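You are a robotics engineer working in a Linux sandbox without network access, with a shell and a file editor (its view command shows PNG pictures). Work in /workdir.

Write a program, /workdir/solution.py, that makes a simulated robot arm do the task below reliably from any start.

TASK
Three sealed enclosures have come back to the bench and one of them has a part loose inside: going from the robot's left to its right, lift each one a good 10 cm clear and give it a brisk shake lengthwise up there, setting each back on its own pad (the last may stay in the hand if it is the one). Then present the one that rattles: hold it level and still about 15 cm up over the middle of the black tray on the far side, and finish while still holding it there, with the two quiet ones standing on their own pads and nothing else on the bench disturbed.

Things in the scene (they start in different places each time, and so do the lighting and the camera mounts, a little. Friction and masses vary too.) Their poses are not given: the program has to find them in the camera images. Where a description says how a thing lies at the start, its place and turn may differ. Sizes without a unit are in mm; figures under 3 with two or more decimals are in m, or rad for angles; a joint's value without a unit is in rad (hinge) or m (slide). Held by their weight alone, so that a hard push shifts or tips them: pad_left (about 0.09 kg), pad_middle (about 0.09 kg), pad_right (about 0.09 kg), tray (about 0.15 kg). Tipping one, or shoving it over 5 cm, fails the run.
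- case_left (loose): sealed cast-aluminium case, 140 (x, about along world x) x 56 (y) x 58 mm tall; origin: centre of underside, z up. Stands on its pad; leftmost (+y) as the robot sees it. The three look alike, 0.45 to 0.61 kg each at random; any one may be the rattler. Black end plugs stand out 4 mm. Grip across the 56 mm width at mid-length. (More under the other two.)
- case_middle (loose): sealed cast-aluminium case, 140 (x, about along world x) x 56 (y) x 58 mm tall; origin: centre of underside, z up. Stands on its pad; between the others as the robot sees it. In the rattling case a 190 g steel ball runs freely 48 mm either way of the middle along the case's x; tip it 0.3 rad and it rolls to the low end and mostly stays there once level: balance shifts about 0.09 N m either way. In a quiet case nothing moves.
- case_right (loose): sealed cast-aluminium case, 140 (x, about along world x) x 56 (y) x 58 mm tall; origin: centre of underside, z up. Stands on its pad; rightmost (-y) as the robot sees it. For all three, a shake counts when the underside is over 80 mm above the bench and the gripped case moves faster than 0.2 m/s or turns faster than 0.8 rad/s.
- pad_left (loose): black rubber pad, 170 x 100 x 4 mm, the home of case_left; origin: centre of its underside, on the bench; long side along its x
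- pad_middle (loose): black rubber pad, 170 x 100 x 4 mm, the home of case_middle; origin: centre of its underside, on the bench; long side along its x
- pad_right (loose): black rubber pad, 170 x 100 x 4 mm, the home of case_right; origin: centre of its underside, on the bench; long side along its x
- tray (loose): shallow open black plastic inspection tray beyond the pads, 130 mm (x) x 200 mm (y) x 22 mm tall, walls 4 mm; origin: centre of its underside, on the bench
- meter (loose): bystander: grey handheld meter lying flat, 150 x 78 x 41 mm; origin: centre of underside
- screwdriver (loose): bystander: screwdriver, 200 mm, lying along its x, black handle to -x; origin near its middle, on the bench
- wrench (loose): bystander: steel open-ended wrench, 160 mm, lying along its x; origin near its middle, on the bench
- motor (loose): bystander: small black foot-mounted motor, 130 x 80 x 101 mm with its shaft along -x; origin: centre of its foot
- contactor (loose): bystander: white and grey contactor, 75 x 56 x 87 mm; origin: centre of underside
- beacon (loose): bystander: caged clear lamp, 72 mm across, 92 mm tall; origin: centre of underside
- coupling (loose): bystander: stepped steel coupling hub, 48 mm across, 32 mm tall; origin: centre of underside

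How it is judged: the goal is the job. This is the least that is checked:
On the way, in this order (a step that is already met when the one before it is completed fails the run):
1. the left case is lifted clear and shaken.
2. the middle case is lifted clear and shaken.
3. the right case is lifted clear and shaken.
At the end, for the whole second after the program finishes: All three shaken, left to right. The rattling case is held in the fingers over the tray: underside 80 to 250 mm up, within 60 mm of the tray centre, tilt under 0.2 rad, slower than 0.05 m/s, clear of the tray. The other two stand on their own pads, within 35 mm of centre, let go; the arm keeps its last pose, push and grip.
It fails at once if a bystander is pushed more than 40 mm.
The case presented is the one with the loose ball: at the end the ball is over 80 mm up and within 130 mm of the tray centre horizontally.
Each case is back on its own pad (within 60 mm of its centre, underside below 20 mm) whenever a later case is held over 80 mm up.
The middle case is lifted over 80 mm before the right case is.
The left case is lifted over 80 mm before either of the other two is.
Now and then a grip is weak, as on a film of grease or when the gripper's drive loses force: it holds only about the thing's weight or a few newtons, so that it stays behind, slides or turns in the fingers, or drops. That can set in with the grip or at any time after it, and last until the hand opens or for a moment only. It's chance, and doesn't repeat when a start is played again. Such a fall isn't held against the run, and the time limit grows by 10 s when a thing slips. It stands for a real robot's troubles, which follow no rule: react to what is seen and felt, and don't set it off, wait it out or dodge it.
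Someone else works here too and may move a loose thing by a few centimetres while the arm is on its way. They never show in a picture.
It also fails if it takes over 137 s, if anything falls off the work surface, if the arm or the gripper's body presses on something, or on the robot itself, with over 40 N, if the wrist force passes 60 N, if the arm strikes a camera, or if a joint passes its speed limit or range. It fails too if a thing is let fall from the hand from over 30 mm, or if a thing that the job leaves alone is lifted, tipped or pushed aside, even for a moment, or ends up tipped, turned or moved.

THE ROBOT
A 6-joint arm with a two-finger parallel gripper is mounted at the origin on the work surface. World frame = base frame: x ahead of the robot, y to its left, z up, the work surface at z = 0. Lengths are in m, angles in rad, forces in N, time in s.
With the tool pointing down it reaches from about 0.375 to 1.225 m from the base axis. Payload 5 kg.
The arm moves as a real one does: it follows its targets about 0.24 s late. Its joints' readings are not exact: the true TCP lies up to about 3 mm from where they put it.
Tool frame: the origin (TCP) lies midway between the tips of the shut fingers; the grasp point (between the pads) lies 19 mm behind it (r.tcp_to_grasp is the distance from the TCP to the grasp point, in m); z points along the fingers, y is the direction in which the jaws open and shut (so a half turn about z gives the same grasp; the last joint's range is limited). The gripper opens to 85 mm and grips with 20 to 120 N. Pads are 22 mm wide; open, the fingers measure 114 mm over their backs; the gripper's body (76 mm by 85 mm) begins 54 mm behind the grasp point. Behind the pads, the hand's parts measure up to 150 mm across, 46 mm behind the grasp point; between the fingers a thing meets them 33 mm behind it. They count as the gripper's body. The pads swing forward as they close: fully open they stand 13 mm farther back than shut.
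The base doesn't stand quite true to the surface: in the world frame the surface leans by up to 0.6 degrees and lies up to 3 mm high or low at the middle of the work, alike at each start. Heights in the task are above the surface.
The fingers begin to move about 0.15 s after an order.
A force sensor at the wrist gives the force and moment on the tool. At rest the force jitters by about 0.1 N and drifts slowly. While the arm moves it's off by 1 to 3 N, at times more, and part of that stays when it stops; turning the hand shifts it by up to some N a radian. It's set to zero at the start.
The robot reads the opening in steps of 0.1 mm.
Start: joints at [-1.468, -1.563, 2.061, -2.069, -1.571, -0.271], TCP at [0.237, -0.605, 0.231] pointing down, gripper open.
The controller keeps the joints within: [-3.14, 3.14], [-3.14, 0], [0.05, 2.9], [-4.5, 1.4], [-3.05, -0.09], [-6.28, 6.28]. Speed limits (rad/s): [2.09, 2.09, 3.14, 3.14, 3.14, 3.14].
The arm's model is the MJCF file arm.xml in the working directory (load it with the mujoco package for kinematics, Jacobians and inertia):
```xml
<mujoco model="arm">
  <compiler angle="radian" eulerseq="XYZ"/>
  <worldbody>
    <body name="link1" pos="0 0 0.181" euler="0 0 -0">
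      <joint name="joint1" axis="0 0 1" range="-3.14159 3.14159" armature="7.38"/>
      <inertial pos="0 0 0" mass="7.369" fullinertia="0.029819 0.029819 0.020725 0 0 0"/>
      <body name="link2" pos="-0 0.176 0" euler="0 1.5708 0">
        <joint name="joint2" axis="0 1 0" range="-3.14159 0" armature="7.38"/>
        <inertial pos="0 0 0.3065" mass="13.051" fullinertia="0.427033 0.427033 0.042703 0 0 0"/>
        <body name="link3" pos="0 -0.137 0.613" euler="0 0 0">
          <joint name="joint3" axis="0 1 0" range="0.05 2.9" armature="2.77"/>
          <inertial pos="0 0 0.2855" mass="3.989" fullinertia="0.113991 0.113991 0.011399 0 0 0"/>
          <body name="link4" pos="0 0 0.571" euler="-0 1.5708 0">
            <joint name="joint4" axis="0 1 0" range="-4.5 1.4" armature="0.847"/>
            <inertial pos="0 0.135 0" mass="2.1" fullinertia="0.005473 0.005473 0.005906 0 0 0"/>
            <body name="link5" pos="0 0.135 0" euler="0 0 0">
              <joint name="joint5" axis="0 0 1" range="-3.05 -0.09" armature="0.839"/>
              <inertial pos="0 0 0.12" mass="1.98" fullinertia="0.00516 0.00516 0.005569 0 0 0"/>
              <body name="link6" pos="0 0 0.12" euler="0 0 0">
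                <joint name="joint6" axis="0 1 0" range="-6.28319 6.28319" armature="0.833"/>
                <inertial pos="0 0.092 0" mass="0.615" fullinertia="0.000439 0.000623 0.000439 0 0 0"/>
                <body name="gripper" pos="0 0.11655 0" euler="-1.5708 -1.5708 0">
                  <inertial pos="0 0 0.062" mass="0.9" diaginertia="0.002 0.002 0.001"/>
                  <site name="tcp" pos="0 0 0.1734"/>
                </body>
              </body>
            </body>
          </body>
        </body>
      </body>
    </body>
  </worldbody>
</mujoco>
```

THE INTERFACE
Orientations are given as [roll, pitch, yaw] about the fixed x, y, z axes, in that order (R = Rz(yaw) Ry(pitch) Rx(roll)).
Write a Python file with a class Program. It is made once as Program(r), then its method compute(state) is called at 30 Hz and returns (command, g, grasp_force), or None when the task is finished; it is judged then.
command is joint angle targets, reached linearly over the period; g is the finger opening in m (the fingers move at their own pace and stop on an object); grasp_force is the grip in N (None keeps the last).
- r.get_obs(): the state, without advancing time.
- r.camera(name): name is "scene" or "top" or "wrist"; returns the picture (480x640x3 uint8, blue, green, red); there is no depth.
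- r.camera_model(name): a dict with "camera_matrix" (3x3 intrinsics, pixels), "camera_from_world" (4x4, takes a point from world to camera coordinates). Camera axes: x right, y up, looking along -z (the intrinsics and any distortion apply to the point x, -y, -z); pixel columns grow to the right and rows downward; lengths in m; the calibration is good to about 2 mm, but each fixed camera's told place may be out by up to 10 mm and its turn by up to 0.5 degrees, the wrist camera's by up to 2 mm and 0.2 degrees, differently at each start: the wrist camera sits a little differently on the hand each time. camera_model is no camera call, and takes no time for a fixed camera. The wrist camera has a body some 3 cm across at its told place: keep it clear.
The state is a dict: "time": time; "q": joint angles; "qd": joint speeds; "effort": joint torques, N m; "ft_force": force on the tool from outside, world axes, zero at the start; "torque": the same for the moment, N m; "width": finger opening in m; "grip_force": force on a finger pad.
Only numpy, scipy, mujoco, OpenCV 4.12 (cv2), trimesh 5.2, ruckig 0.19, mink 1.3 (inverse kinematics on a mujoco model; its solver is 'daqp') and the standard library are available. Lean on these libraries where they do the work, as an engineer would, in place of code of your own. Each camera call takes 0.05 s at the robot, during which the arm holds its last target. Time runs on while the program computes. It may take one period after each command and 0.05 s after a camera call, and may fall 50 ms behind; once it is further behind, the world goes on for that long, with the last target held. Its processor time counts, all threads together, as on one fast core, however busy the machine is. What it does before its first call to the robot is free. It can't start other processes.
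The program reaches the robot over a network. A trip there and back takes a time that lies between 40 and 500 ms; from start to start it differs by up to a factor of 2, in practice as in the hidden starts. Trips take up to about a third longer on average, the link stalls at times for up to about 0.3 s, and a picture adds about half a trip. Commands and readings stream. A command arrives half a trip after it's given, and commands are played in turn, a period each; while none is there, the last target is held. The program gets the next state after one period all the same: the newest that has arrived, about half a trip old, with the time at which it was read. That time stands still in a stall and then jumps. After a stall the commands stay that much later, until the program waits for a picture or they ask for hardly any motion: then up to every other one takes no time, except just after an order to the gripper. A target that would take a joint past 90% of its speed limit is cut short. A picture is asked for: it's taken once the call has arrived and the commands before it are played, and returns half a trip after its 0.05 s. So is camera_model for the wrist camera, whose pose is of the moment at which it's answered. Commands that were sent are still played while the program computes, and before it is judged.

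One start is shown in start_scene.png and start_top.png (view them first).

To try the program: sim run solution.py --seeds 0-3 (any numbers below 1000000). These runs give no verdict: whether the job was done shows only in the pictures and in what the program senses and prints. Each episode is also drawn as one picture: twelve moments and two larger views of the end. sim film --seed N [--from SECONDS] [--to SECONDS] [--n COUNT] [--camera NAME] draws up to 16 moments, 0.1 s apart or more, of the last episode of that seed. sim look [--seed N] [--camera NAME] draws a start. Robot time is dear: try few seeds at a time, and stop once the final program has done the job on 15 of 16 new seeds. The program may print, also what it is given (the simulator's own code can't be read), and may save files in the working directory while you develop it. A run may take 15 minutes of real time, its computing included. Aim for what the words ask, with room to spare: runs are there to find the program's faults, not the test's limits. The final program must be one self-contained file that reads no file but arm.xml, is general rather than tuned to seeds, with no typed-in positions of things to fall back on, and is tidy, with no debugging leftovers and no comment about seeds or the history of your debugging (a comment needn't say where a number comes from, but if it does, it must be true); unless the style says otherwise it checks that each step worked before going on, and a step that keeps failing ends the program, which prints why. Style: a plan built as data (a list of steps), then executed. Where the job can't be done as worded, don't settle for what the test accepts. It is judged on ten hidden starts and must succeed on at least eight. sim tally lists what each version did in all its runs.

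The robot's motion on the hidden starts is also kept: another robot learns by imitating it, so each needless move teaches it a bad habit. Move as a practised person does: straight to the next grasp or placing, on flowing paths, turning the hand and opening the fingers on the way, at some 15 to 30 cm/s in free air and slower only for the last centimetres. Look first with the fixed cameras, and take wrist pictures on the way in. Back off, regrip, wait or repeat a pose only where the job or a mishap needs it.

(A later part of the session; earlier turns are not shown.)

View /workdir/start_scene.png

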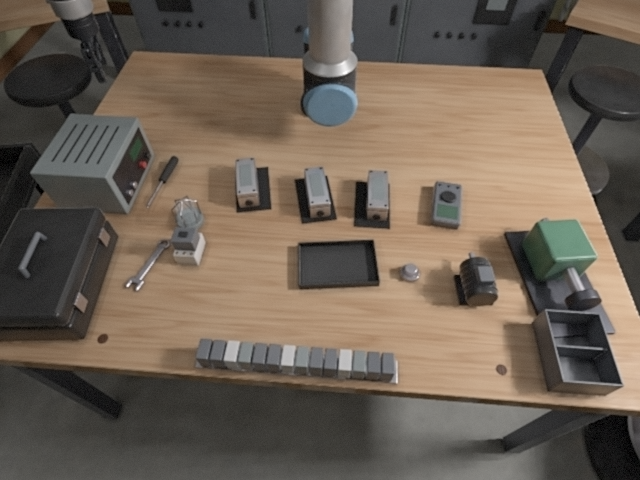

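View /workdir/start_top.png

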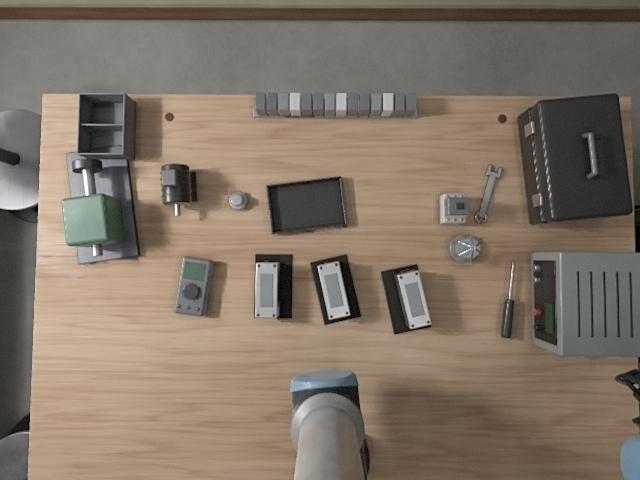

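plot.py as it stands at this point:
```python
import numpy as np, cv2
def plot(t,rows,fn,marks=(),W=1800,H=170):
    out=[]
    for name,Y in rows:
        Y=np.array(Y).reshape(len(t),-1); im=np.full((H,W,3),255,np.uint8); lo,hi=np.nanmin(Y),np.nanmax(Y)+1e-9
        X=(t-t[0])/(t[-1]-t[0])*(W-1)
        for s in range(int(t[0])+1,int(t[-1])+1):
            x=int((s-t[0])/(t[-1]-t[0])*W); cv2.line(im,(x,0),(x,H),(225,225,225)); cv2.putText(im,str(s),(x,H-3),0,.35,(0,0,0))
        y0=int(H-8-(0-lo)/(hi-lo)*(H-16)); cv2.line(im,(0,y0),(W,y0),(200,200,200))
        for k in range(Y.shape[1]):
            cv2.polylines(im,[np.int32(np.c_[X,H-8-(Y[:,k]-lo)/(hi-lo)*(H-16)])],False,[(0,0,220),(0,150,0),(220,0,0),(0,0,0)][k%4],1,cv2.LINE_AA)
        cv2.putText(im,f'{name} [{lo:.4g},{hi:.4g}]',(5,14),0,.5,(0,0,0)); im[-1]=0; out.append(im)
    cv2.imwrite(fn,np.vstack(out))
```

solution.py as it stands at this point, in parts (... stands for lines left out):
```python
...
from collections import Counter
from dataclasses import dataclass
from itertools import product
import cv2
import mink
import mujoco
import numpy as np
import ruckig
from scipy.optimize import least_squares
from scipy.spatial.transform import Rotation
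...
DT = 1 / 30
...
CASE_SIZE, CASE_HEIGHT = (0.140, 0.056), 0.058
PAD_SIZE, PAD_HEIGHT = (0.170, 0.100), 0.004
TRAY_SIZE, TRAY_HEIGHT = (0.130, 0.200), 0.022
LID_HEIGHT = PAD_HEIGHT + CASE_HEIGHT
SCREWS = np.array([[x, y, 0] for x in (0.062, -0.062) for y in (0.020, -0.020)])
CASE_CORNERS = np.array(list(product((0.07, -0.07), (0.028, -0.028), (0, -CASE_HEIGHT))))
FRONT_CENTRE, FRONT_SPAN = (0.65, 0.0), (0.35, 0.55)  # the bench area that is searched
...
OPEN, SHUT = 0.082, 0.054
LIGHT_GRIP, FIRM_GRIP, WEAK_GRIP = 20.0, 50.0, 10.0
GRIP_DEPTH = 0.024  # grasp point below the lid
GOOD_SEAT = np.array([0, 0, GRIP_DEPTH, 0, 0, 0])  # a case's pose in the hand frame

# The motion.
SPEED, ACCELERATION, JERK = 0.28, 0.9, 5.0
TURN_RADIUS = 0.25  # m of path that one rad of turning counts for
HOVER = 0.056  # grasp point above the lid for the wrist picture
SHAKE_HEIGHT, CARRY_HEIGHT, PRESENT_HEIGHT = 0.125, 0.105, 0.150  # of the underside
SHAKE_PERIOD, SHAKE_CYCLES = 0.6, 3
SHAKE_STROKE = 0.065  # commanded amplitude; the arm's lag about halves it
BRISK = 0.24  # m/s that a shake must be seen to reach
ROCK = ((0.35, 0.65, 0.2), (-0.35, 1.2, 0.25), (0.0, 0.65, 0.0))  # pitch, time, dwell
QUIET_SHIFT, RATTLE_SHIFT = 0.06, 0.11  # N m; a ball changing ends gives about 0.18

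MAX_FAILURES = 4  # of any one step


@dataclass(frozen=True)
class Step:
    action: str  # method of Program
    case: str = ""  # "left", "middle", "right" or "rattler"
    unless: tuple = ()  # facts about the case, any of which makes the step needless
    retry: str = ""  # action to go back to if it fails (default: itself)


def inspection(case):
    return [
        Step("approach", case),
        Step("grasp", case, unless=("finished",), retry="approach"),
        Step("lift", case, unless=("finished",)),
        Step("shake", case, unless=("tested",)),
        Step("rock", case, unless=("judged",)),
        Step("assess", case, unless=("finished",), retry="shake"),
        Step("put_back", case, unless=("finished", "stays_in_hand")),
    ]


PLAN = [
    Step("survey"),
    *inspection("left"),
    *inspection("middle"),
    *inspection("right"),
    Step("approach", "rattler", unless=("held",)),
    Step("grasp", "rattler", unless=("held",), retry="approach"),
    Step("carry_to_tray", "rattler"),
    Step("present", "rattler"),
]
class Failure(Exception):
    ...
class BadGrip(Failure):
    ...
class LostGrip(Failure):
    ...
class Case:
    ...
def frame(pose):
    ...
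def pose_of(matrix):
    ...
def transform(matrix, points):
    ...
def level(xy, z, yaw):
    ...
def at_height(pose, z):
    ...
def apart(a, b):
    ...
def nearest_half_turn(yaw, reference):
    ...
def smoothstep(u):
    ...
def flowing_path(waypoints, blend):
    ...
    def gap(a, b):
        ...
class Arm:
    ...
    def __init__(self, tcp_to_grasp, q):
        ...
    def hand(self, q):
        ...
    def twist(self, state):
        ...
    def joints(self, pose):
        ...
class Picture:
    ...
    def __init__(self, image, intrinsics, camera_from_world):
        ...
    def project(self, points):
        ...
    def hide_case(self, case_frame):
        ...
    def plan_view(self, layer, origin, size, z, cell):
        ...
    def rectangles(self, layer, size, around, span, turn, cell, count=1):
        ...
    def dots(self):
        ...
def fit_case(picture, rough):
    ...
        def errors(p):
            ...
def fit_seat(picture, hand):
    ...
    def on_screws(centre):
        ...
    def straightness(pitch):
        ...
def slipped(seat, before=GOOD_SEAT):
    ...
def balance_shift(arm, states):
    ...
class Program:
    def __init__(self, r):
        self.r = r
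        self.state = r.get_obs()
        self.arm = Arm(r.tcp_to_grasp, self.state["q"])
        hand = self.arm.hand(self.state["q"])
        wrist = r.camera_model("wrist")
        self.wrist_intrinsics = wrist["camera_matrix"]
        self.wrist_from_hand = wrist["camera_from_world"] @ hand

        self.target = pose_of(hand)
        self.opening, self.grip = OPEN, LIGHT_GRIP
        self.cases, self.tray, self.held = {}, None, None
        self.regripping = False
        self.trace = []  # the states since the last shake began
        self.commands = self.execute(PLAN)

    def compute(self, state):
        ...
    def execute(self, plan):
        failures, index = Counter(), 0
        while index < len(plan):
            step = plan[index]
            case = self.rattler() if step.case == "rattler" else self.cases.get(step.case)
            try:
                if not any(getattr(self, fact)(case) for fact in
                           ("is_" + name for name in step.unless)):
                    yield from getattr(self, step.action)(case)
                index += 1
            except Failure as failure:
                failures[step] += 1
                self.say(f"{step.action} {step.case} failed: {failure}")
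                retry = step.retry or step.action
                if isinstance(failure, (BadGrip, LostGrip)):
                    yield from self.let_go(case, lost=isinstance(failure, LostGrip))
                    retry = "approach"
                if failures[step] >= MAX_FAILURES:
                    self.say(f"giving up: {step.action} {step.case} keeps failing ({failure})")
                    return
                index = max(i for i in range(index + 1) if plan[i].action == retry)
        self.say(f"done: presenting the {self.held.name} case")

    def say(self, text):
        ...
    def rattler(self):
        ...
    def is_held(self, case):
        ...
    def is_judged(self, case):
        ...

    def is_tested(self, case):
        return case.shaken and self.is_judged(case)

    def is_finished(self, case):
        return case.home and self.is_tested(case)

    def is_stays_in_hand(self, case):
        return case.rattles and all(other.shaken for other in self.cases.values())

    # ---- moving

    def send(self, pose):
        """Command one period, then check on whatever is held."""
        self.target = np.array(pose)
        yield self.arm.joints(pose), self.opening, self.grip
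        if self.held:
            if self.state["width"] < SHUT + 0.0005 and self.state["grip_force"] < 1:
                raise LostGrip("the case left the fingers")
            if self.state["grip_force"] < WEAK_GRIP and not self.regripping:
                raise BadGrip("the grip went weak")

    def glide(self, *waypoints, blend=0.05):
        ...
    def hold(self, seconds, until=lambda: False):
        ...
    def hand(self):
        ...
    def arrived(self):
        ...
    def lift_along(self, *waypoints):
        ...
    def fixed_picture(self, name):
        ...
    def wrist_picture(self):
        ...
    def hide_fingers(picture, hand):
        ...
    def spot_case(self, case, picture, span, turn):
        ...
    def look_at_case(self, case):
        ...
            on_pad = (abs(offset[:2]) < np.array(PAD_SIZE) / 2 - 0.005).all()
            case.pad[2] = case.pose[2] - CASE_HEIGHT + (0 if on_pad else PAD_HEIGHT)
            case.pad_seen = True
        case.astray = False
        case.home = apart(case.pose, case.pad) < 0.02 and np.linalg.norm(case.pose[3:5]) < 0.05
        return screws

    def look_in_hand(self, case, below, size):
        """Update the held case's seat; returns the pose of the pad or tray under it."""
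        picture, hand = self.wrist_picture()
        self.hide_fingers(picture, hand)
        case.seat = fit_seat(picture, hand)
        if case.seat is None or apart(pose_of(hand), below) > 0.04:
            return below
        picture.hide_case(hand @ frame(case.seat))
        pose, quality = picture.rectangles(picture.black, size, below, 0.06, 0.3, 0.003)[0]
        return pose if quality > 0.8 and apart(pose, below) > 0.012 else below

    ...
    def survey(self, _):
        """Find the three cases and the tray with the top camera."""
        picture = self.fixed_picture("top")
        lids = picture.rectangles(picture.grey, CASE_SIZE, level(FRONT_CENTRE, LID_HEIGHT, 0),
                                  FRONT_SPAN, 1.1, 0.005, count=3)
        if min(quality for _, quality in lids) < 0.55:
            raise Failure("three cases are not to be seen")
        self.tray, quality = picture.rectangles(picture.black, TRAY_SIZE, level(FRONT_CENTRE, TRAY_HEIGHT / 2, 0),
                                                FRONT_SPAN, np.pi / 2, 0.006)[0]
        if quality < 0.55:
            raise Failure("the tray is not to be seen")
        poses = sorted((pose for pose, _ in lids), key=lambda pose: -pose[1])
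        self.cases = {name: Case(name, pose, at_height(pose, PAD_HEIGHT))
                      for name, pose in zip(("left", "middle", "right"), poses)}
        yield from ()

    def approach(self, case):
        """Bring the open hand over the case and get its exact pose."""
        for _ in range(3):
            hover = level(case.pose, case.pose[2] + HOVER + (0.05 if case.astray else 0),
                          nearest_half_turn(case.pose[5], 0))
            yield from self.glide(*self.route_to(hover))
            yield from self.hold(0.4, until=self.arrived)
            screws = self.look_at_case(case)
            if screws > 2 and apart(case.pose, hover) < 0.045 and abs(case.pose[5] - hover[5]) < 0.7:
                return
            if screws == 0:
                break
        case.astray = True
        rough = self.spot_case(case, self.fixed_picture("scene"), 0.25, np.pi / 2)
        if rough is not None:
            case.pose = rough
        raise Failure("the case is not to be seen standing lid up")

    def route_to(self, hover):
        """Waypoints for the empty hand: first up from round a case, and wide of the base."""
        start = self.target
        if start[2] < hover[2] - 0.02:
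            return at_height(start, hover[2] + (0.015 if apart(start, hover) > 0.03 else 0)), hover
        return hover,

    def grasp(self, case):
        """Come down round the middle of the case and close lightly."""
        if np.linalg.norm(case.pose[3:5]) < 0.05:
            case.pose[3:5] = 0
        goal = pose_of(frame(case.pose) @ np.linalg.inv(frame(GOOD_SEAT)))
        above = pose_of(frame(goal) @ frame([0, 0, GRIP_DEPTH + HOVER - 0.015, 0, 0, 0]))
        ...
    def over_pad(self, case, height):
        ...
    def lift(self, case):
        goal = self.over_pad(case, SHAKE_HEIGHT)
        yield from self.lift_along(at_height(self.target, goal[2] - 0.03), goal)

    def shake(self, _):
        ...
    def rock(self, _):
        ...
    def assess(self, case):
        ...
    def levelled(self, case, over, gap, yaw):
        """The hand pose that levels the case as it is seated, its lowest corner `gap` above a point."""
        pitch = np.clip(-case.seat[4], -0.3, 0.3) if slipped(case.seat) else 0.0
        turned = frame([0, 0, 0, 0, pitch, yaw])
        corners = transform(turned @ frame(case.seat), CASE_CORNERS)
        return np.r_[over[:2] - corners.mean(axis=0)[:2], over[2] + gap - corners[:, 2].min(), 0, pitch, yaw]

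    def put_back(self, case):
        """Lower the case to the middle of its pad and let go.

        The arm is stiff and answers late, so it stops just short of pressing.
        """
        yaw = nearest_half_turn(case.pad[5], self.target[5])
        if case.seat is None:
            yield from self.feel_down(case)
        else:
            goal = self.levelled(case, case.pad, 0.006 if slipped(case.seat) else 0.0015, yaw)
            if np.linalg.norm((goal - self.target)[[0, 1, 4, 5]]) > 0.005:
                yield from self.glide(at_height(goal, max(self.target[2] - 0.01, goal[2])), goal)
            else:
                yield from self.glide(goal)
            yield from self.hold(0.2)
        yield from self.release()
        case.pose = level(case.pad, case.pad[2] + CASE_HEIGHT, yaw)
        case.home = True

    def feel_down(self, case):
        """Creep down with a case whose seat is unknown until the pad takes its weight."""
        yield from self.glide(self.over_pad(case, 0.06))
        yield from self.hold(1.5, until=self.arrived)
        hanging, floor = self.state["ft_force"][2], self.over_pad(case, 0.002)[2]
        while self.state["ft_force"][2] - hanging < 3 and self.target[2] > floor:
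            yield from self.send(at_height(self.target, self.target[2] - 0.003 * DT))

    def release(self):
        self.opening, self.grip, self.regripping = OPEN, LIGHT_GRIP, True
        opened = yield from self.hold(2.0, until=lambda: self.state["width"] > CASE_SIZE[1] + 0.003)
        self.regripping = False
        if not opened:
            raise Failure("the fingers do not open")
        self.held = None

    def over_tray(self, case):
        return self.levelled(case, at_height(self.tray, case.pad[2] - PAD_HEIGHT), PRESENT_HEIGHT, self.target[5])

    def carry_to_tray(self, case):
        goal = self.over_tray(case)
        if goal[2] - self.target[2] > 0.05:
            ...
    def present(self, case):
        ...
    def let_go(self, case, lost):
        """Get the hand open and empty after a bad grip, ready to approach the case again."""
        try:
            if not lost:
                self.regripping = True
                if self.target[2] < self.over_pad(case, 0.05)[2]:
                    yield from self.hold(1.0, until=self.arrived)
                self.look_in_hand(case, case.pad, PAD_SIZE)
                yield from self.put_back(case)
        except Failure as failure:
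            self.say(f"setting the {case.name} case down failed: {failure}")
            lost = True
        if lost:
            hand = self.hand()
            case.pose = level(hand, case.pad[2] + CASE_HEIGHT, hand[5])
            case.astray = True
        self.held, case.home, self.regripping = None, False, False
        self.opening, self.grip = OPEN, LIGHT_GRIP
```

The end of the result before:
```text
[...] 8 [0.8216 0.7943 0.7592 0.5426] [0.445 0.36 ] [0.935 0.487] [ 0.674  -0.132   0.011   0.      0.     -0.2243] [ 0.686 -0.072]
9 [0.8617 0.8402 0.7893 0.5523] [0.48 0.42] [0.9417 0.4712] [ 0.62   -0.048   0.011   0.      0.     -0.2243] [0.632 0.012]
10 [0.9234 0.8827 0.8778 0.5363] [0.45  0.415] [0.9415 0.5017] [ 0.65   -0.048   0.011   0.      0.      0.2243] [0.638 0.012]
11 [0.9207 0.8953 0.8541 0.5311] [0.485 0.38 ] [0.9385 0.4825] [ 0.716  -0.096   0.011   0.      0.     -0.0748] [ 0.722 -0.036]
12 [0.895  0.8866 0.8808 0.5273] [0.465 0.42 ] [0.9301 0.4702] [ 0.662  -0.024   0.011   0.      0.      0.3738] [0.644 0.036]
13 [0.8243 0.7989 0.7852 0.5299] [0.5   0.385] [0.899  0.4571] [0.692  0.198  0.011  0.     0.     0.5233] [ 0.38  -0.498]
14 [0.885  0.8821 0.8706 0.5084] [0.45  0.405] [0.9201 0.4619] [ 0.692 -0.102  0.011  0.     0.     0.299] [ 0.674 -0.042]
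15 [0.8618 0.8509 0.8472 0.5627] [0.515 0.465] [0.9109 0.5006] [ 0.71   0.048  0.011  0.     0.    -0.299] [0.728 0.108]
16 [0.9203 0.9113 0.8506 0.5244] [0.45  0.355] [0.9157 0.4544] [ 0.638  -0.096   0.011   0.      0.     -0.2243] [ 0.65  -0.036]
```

```bash
cd /workdir; python - <<'E'
s=open('solution.py').read()
def rep(a,b):
    global s
    assert a in s,a
    s=s.replace(a,b)
rep("0.125, 0.105, 0.150","0.125, 0.080, 0.150")
rep("0.06, 0.11  # N m; a ball changing ends gives about 0.18","0.055, 0.085  # N m; a ball changing ends gives up to 0.18")
rep("HOVER = ","BASE_BERTH = 0.46  # distance kept from the base axis in passing it\nHOVER = ")
rep("""                if not any(getattr(self, fact)(case) for fact in
                           ("is_" + name for name in step.unless)):
""","""                if not any(getattr(self, fact)(case) for fact in step.unless):
""")
rep("is_stays_in_hand","stays_in_hand")
for n in("finished","tested","judged","held"): rep('("%s",'%n,'("is_%s",'%n)
rep("    unless: tuple = ()  # facts about the case, any of which makes the step needless","    unless: tuple = ()  # tests of Program, any of which makes the step needless")
rep("regripping","letting_go")
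rep('''    *inspection("right"),
''','''    *inspection("right"),
    Step("name_rattler"),
''')
rep('''    def over_tray(self''','''    def name_rattler(self, _):
        if self.rattler() is None:
            raise Failure("none of the cases rattles")
        self.say(f"the rattler is the {self.rattler().name} case")
        yield from ()

    def over_tray(self''')
rep("in lids) < 0.55","in lids) < 0.62")
rep("if quality < 0.55","if quality < 0.62")
rep('''hover[2] + (0.015 if apart(start, hover) > 0.03 else 0)), hover
        return hover,
''','''hover[2] + (0.015 if apart(start, hover) > 0.03 else 0)), hover
        middle = (start + hover) / 2
        radius = np.linalg.norm(middle[:2])
        if radius < BASE_BERTH and apart(start, hover) > 0.4:
            middle[:2] *= BASE_BERTH / radius
            middle[2] = max(start[2], hover[2])
            return middle, hover
        return hover,
''')
rep('''            yield from self.glide(*self.route_to(hover))
''','''            waypoints, blend = self.route_to(hover)
            yield from self.glide(*waypoints, blend=blend)
''')
rep('''"""Waypoints for the empty hand: first up from round a case, and wide of the base."""''','''"""Waypoints and corner blend for the empty hand: up from round a case, or wide of the base."""''')
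rep('''            return at_height(start, hover[2] + (0.015 if apart(start, hover) > 0.03 else 0)), hover
''','''            arch = 0.015 if apart(start, hover) > 0.03 else 0
            return [at_height(start, hover[2] + arch), hover], 0.05
''')
rep("            return middle, hover\n        return hover,\n","            return [middle, hover], 0.4\n        return [hover], 0.05\n")
rep('''    def look_in_hand(self, case, below, size):
        """Update the held case's seat; returns the pose of the pad or tray under it."""''','''    def look_in_hand(self, case, below=None, size=None):
        """Update the held case's seat; returns the up-to-date pose of the pad or tray `below`."""''')
rep("if case.seat is None or apart(pose_of(hand), below) > 0.04:","if case.seat is None or below is None:")
rep('''                if self.target[2] < self.over_pad(case, 0.05)[2]:
                    yield from self.hold(1.0, until=self.arrived)
                self.look_in_hand(case, case.pad, PAD_SIZE)
''','''                self.look_in_hand(case)
''')
rep("goal = self.over_pad(case, SHAKE_HEIGHT)","goal = self.over_pad(case, CARRY_HEIGHT if self.is_tested(case) else SHAKE_HEIGHT)")
rep('''        pitch = np.clip(-case.seat[4], -0.3, 0.3) if slipped(case.seat) else 0.0
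''','''        if slipped(case.seat):
            seat, pitch = case.seat, np.clip(-case.seat[4], -0.3, 0.3)
        else:
            seat, pitch = at_height(case.seat, min(case.seat[2], GRIP_DEPTH)), 0.0
''')
rep("turned @ frame(case.seat)","turned @ frame(seat)")
rep('''            if np.linalg.norm((goal - self.target)[[0, 1, 4, 5]]) > 0.005:
                yield from self.glide(at_height(goal, max(self.target[2] - 0.01, goal[2])), goal)
            else:
                yield from self.glide(goal)
''','''            yield from self.glide(*self.route_down(goal))
''')
rep("yield from self.glide(self.over_pad(case, 0.06))","yield from self.glide(*self.route_down(self.over_pad(case, 0.06)))")
rep('''    def feel_down(''','''    def route_down(self, goal):
        """Waypoints for a held case: clear of the other cases until over the goal, then straight down."""
        start = self.target
        if apart(start, goal) < 0.04:
            return [at_height(goal, max((start[2] + goal[2]) / 2, goal[2])), goal]
        height = max(start[2], goal[2] + SHAKE_HEIGHT)
        return [at_height(start, height), at_height(goal, height), goal]

    def feel_down(''')
open('solution.py','w').write(s)
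E
cat > mkdev.py <<'E'
import sys
extra=open(sys.argv[1]).read() if len(sys.argv)>1 else ''
open('dev.py','w').write(open('solution.py').read()+'''
import pickle,time as _t
np.set_printoptions(precision=4,suppress=True,linewidth=150)
_P=Program
class Program(_P):
    def __init__(s,r):
        s.L=[];s.I=[];s.fn='/workdir/data/r%d.pkl'%(_t.time_ns()//1000%10**10); print(s.fn); super().__init__(r)
    def save(s): pickle.dump((s.L,s.I),open(s.fn,'wb'))
    def compute(s,st):
        c=super().compute(st); s.L.append((st,s.target.copy(),s.opening))
        if c is None or (len(s.L)%30==0): s.save()
        return c
    def wrist_picture(s):
        p,h=super().wrist_picture(); s.I.append((s.state['time'],np.uint8(p.image),p.intrinsics,p.camera_from_world,h)); return p,h
    def look_at_case(s,c):
        b=c.pose.copy(); n=super().look_at_case(c); s.say(f'  look {c.name} n={n} {c.pose} d={(c.pose-b)[:3]*1000} pad-case={(c.pad-c.pose)[[0,1,2,5]]}'); return n
    def look_in_hand(s,c,b=None,z=None):
        o=super().look_in_hand(c,b,z); s.say(f'  seat {c.seat} below moved {None if b is None else (o-b)[:2]*1000}'); return o
'''+extra)
E
python mkdev.py; sim run dev.py --seeds 0-3
```

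```text
seed 0: ran (44.89 s, 0.15 s of it while the program computed)
  peaks (forces smoothed over 0.04 s; joint_speed as a share of its limit): {'wrist_N': 46.33, 'joint_speed': 0.45}
  printed:
    /workdir/data/r6105118964.pkl
       5.4 s    look left n=4 [0.5275 0.3147 0.0651 0.002  0.0038 0.3198] d=[-12.5193  -5.2891   3.0565] pad-case=[-0.0035 -0.0107 -0.058  -0.0392]
      13.8 s    seat [-0.0001  0.      0.0229  0.     -0.01    0.    ] below moved [0. 0.]
      13.8 s  left case shaken at 0.35 m/s
      13.8 s  left case rattles: its balance shifts 0.142 N m
      18.0 s    look middle n=4 [ 0.4258  0.0512  0.0644  0.0057  0.0058 -0.1173] d=[-9.1688 -3.8066  2.4368] pad-case=[-0.0068  0.0118 -0.058   0.0701]
      23.3 s    seat [ 0.0005  0.      0.0226  0.     -0.01    0.    ] below moved [0. 0.]
      23.3 s  middle case shaken at 0.38 m/s
      27.5 s    look right n=4 [ 0.4703 -0.1563  0.0647  0.0063  0.0018  0.1709] d=[-4.7178 -6.284   2.6692] pad-case=[ 0.0107  0.0123 -0.058  -0.0376]
      32.8 s    seat [ 0.0002  0.      0.0228  0.     -0.01    0.    ] below moved [0. 0.]
      32.8 s  right case shaken at 0.34 m/s
      35.0 s  the rattler is the left case
      37.7 s    look left n=4 [0.5234 0.3035 0.0653 0.0002 0.0026 0.2824] d=[-0.5666 -0.5358  0.2146] pad-case=[ 0.0026  0.0005 -0.0582 -0.0018]
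      42.7 s    seat [0.0001 0.     0.0243 0.     0.02   0.    ] below moved [0. 0.]
      43.3 s  done: presenting the left case
seed 1: ran (49.07 s, 0.34 s of it while the program computed)
  peaks (forces smoothed over 0.04 s; joint_speed as a share of its limit): {'wrist_N': 40.35, 'joint_speed': 0.41}
  printed:
    /workdir/data/r6104838419.pkl
       5.6 s    look left n=4 [0.5242 0.2983 0.0644 0.0006 0.0065 0.6557] d=[  4.1998 -11.75     2.4374] pad-case=[ 0.0018  0.0037 -0.058   0.0166]
      14.6 s    seat [-0.0001  0.      0.0214  0.      0.      0.    ] below moved [0. 0.]
      14.6 s  left case shaken at 0.34 m/s
      14.6 s  left case rattles: its balance shifts 0.143 N m
      19.9 s    look middle n=4 [ 0.4077 -0.1191  0.0643  0.0059  0.0012 -0.3899] d=[  2.6703 -14.0711   2.2807] pad-case=[ 0.0013 -0.0079 -0.058  -0.0017]
      25.4 s    seat [0.0003 0.     0.0236 0.     0.     0.    ] below moved [0. 0.]
      25.4 s  middle case shaken at 0.34 m/s
      29.8 s    look right n=4 [ 0.3197 -0.2863  0.064   0.0035  0.     -0.4411] d=[  4.733  -16.3331   2.0167] pad-case=[-0.0007  0.0063 -0.058  -0.0867]
      35.4 s    seat [0.0005 0.     0.0235 0.     0.     0.    ] below moved [0. 0.]
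      35.4 s  right case shaken at 0.35 m/s
      37.9 s  the rattler is the left case
      41.6 s    look left n=4 [ 0.5257  0.3056  0.0648 -0.0001  0.0022  0.6802] d=[-0.299   3.5833  0.3763] pad-case=[ 0.0023 -0.0016 -0.0584  0.017 ]
      46.5 s    seat [-0.0026  0.      0.023   0.      0.      0.    ] below moved [12. -3.]
      47.3 s  done: presenting the left case
seed 2: ran (45.53 s, 0.23 s of it while the program computed)
  peaks (forces smoothed over 0.04 s; joint_speed as a share of its limit): {'wrist_N': 20.07, 'joint_speed': 0.38}; upsets: ['tray was moved 19 mm at 42.4 s']
  printed:
    /workdir/data/r6104882925.pkl
       5.1 s    look left n=4 [ 0.4791  0.2179  0.064  -0.0048  0.0005 -0.2201] d=[-10.8911  -2.1221   2.0011] pad-case=[-0.0031 -0.0039 -0.058   0.0507]
      13.9 s    seat [0.0004 0.     0.0241 0.     0.01   0.    ] below moved [0. 0.]
      13.9 s  left case shaken at 0.34 m/s
      13.9 s  left case is quiet: its balance shifts -0.026 N m
      18.2 s    look middle n=4 [ 0.4868  0.0384  0.0639 -0.0021  0.0027 -0.0991] d=[-13.1755  -1.6421   1.9475] pad-case=[ 0.0012 -0.0044 -0.058  -0.0231]
      27.2 s    seat [0.     0.     0.0232 0.     0.     0.    ] below moved [0. 0.]
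      27.2 s  middle case shaken at 0.34 m/s
      27.2 s  middle case is quiet: its balance shifts -0.023 N m
      31.4 s    look right n=4 [ 0.5421 -0.1567  0.0641  0.0031  0.0004 -0.0577] d=[-7.8974 -1.7263  2.1001] pad-case=[ 0.0039 -0.0003 -0.058  -0.0534]
      40.4 s    seat [-0.0006  0.      0.0241  0.      0.01    0.    ] below moved [0. 0.]
      40.4 s  right case shaken at 0.33 m/s
      40.4 s  right case rattles: its balance shifts 0.151 N m
      40.4 s  the rattler is the right case
      43.0 s    seat [-0.0006  0.      0.0234  0.      0.      0.    ] below moved [  9. -18.]
      43.8 s  done: presenting the right case
seed 3: ran (50.15 s, 0.39 s of it while the program computed)
  peaks (forces smoothed over 0.04 s; joint_speed as a share of its limit): {'wrist_N': 50.14, 'joint_speed': 0.39}; upsets: ['tray was moved 25 mm at 4.0 s']
  printed:
    /workdir/data/r6104938766.pkl
       5.0 s    look left n=4 [ 0.4816  0.2257  0.0648 -0.0013  0.005  -0.2235] d=[-3.4277  5.6678  2.8352] pad-case=[ 0.0114  0.0003 -0.058   0.0541]
      13.9 s    seat [0.0004 0.     0.0242 0.     0.01   0.    ] below moved [0. 0.]
      13.9 s  left case shaken at 0.34 m/s
      13.9 s  left case is quiet: its balance shifts -0.026 N m
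      18.5 s    look middle n=4 [ 0.4192  0.0032  0.0649  0.0008  0.0035 -0.2483] d=[-0.8457  3.1688  2.8569] pad-case=[ 0.0008 -0.0012 -0.058  -0.0711]
      27.3 s    seat [ 0.0008  0.      0.0208  0.     -0.02    0.    ] below moved [0. 0.]
      27.3 s  middle case shaken at 0.35 m/s
      27.3 s  middle case is quiet: its balance shifts -0.020 N m
      31.4 s    look right n=4 [ 0.4213 -0.1254  0.0648  0.0028  0.0038 -0.344 ] d=[-3.7045  4.6464  2.8202] pad-case=[ 0.0117 -0.0146 -0.058   0.0274]
      34.8 s  shake right failed: the case left the fingers
      35.7 s    look right n=4 [ 0.4204 -0.1255  0.0651  0.0022  0.0036 -0.3433] d=[-1.5554  0.6353  0.2823] pad-case=[ 0.0106 -0.0125 -0.0583  0.0266]
      44.9 s    seat [0.0008 0.     0.0227 0.     0.     0.    ] below moved [0. 0.]
      44.9 s  right case shaken at 0.32 m/s
      44.9 s  right case rattles: its balance shifts 0.139 N m
      44.9 s  the rattler is the right case
      47.5 s    seat [0.0008 0.     0.0226 0.     0.     0.    ] below moved [0. 0.]
      48.5 s  done: presenting the right case
seed 0 drawn, picture: /workdir/pics/film_10_0.png
seed 1 drawn, picture: /workdir/pics/film_10_1.png
seed 2 drawn, picture: /workdir/pics/film_10_2.png
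seed 3 drawn, picture: /workdir/pics/film_10_3.png
4 run
```

View /workdir/pics/film_10_3.png

```bash
cd /workdir; cat > a4.py <<'E'
import sys,pickle,numpy as np
from solution import *
from plot import plot
arm=Arm(.0187,np.zeros(6)); np.set_printoptions(precision=4,suppress=True,linewidth=150)
def load(f):
    L,I=pickle.load(open(f,'rb')); t=np.array([l[0]['time'] for l in L]); P=np.array([pose_of(arm.hand(l[0]['q'])) for l in L])
    return L,I,t,P,np.array([l[1] for l in L]),*[np.array([l[0][k] for l in L]) for k in('ft_force','torque','width','grip_force')]
if __name__=='__main__':
  L,I,t,P,C,F,M,w,gf=load(sys.argv[1]); a,b=map(float,sys.argv[2:4]); s=(t>a)&(t<b)
  v=np.array([np.linalg.norm(arm.twist(l[0])[:3]) for l in L])
  plot(t[s],[('xy',P[s,:2]),('z',np.c_[C[s,2],P[s,2]]),('v',v[s]),('F',F[s]),('M',M[s]),('w',w[s]),('gf',gf[s])],'pics/p0.png')
E
python a4.py data/r6104938766.pkl 0 60
python - <<'E'
from a4 import *
for f in('6105118964','6104838419','6104938766'):
    L,I,t,P,C,F,M,w,gf=load(f'data/r{f}.pkl'); print(f)
    for i in np.where((gf[1:]>10)&(gf[:-1]<=10))[0]+1:
        print(' ',t[i],'dz',(P[i]-C[i])[:3]*1000,'peak',np.linalg.norm(F[i-3:i+10],axis=1).max(),F[i+5]-F[i-6])
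    k=np.linalg.norm(F,axis=1)>25; print(t[k].round(1))
E
```

View /workdir/pics/p0.png

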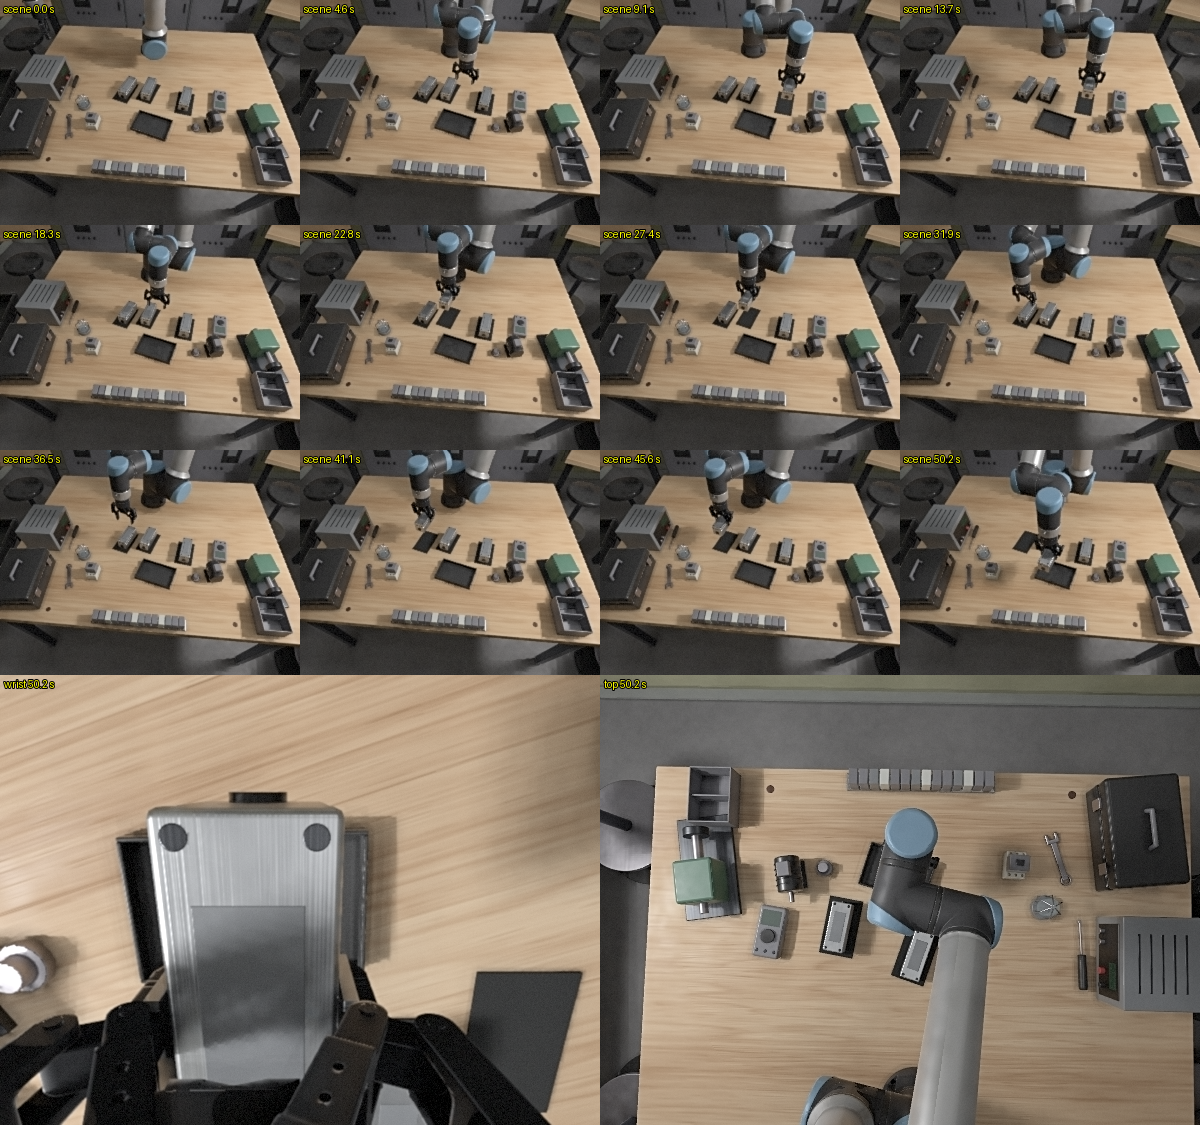

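```text
6105118964
  7.5417 dz [0.0491 0.1025 0.3306] peak 18.054338670214253 [-6.7913 -1.5284 12.9653]
  20.275 dz [0.193  0.1125 0.3742] peak 37.175108915671196 [-14.3443   5.2761  30.0973]
  29.7667 dz [0.0113 0.2414 0.4338] peak 47.21222566417983 [-15.7518  13.4836  37.8416]
  40.0333 dz [0.0667 0.1666 0.4539] peak 22.81686227168602 [-9.0157 -0.7487 17.3942]
[20.3 20.3 20.4 20.4 20.4 20.5 20.5 20.5 20.6 20.6 20.6 20.6 29.8 29.8 29.8 29.9 29.9 29.9 30.  30.  30.  30.1 30.1 30.1 30.1 30.2 30.2 30.2 30.2]
6104838419
  8.1 dz [ 0.4428 -0.1562  0.6416] peak 26.75176923967152 [ 1.9893 -1.5892  2.5377]
  22.4167 dz [0.0757 0.0919 0.2928] peak 39.794713145861664 [-12.0003  12.3755  31.8039]
  32.3333 dz [ 0.0147 -0.0482  0.3166] peak 37.689908111576344 [-9.2793 12.5886 30.0583]
  44.1417 dz [ 0.7726 -0.1802  0.7641] peak 20.62358269454613 [-3.3455 -8.0392 17.3862]
[ 8.1 22.4 22.4 22.5 22.5 22.5 22.6 22.6 22.6 22.7 22.7 22.8 22.8 22.8 22.9 22.9 22.9 23.  32.3 32.4 32.4 32.4 32.4 32.4 32.5 32.5 32.5 32.6 32.7
 32.7 32.7 32.8 32.8 32.8 32.9 32.9]
6104938766
  7.5167 dz [ 0.005  -0.0491  0.1528] peak 34.724962479789895 [-7.4308 -4.4693 13.8274]
  20.9583 dz [0.2324 0.2753 0.2528] peak 32.825323879729396 [-6.5385 12.908  24.5985]
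  33.7667 dz [0.2572 0.2115 0.3077] peak 34.86349906260093 [-8.8881 13.0455 28.219 ]
  38.4167 dz [0.1034 0.1243 0.4327] peak 49.116484625552225 [-17.8019  14.1133  41.6981]
[ 7.5 21.  21.  21.  21.  21.  21.1 21.1 21.1 21.2 21.2 21.2 21.3 21.3 21.4 21.4 21.4 21.5 33.8 33.8 33.8 33.8 33.9 33.9 33.9 34.  34.  34.1 34.1
 34.1 34.1 34.2 34.2 38.4 38.4 38.6 38.6 38.6 38.7 38.7 38.7 38.8 38.8 38.8 38.8 38.8 38.9 38.9 39.  39.  39.  39.  39. ]
```

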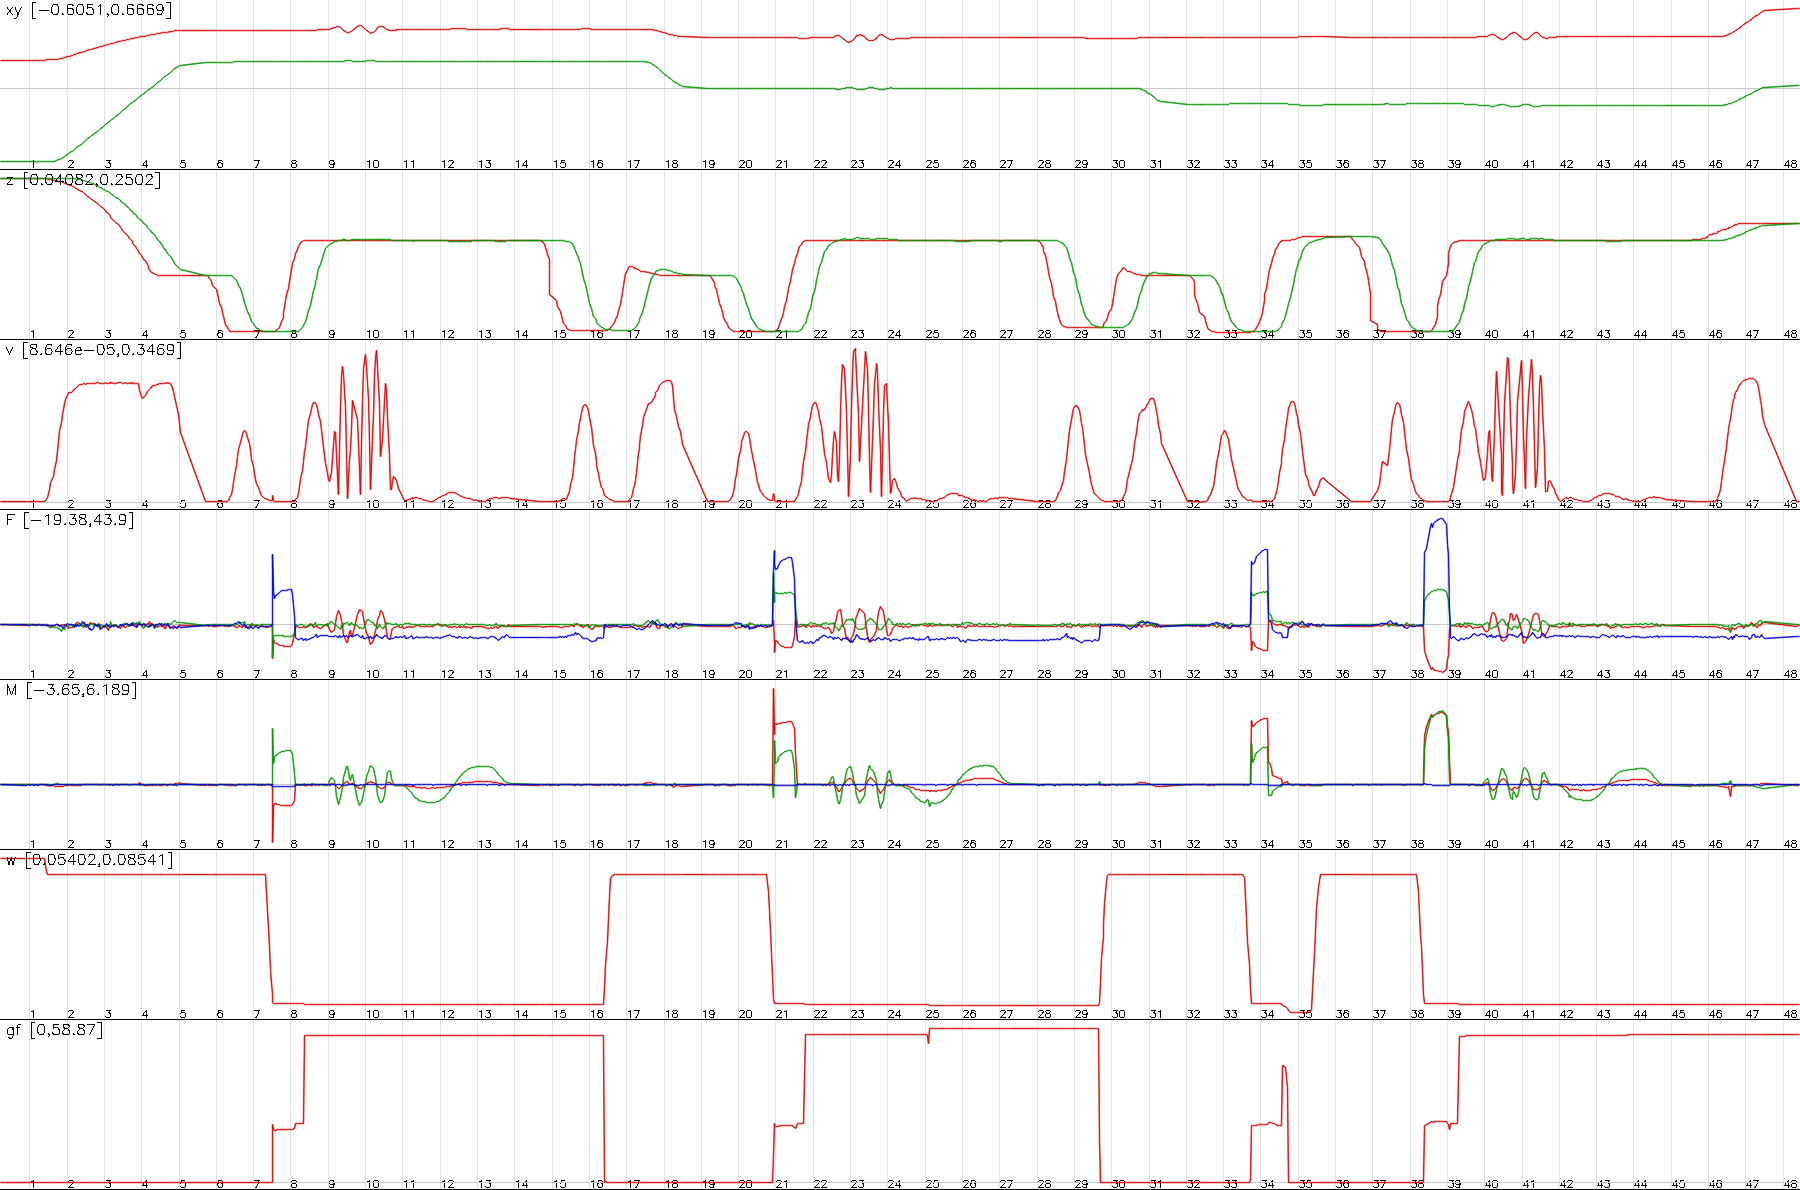

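```bash
cd /workdir; python - <<'E'
from a4 import *
L,I,t,P,C,F,M,w,gf=load('data/r6104938766.pkl')
for i in np.where((t>24.9)&(t<25.3))[0]: print(t[i],w[i],gf[i].round(1),F[i],M[i])
out=[]
for f in('6105118964','6104838419','6104882925','6104938766'):
    L,I,*_=load(f'data/r{f}.pkl'); _,im,K,T,h=I[-1]; p=Picture(im,K,T); Program.hide_fingers(p,h); p.hide_case(h@frame(GOOD_SEAT))
    b,g,r=cv2.split(p.image); wm=np.median(p.image[:60].reshape(-1,3),0); warm=(r-b)/(r+30)*(wm[2]+30)/(wm[2]-wm[0]); pl=np.float32(np.clip((.6-warm)*6,-1,1))
    hp=pose_of(h)
    for lay in(p.black,pl):
        o,q=p.rectangles(lay,TRAY_SIZE,level(hp,.022,0),.07,.7,.003)[0]; print(f,(o-hp)[[0,1]],o[5],q)
    c=p.project(transform(frame(o),np.array([[1,1,0],[1,-1,0],[-1,-1,0],[-1,1,0]])*[.065,.1,0])); im=im.copy(); cv2.polylines(im,[np.int32(c)],True,(0,0,255))
    out.append(np.hstack([im]+[cv2.cvtColor(np.uint8(127+127*x*p.visible),8) for x in(p.black,pl)]))
cv2.imwrite('pics/m.png',cv2.resize(np.vstack(out),None,fx=.7,fy=.7))
E
```

View /workdir/pics/m.png

```text
24.9333 0.05548 56.5 [-0.0256  0.0496 -5.8935] [-0.363  -1.0668 -0.0078]
24.9667 0.05548 56.5 [-0.2848  0.4679 -5.8628] [-0.3725 -1.1146 -0.0075]
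25.0 0.05548 56.5 [-0.2828  0.5763 -5.8438] [-0.3764 -1.1261 -0.0106]
25.0333 0.05548 56.5 [-0.085   0.4945 -5.7839] [-0.3711 -1.1391 -0.0036]
25.0667 0.05548 56.1 [-0.568   0.3143 -4.9438] [-0.3768 -0.9651  0.0282]
25.1 0.05548 52.9 [-0.6833  0.59   -4.7239] [-0.3366 -0.9681  0.0095]
25.1333 0.055334 58.9 [ 0.0028  0.4539 -6.4389] [-0.4404 -1.3861 -0.0058]
25.1583 0.055334 58.9 [-0.352   0.2952 -6.2511] [-0.4215 -1.241  -0.0061]
25.1667 0.055334 58.9 [-0.3577  0.4431 -5.9874] [-0.3839 -1.1665 -0.0002]
25.2 0.055334 58.9 [-0.5444  0.3615 -5.836 ] [-0.3876 -1.1565 -0.0047]
25.2333 0.055334 58.9 [-0.3193  0.4076 -6.0444] [-0.3934 -1.1972 -0.0023]
25.2667 0.055334 58.9 [-0.2471  0.2507 -6.0542] [-0.3902 -1.1786 -0.0065]
6105118964 [ 0.012 -0.003] 0.22105263157894728 0.78522754
6105118964 [ 0.012 -0.003] 0.22105263157894728 0.78669065
6104838419 [0.015 0.003] -0.4052631578947368 0.7382665
6104838419 [0.015 0.003] -0.4052631578947368 0.73382306
6104882925 [ 0.009 -0.012] -0.0736842105263158 0.93805635
6104882925 [ 0.009 -0.012] -0.0736842105263158 0.93096364
6104938766 [0.018 0.024] -0.29473684210526313 0.8870186
6104938766 [0.018 0.024] -0.33157894736842103 0.84819984
```

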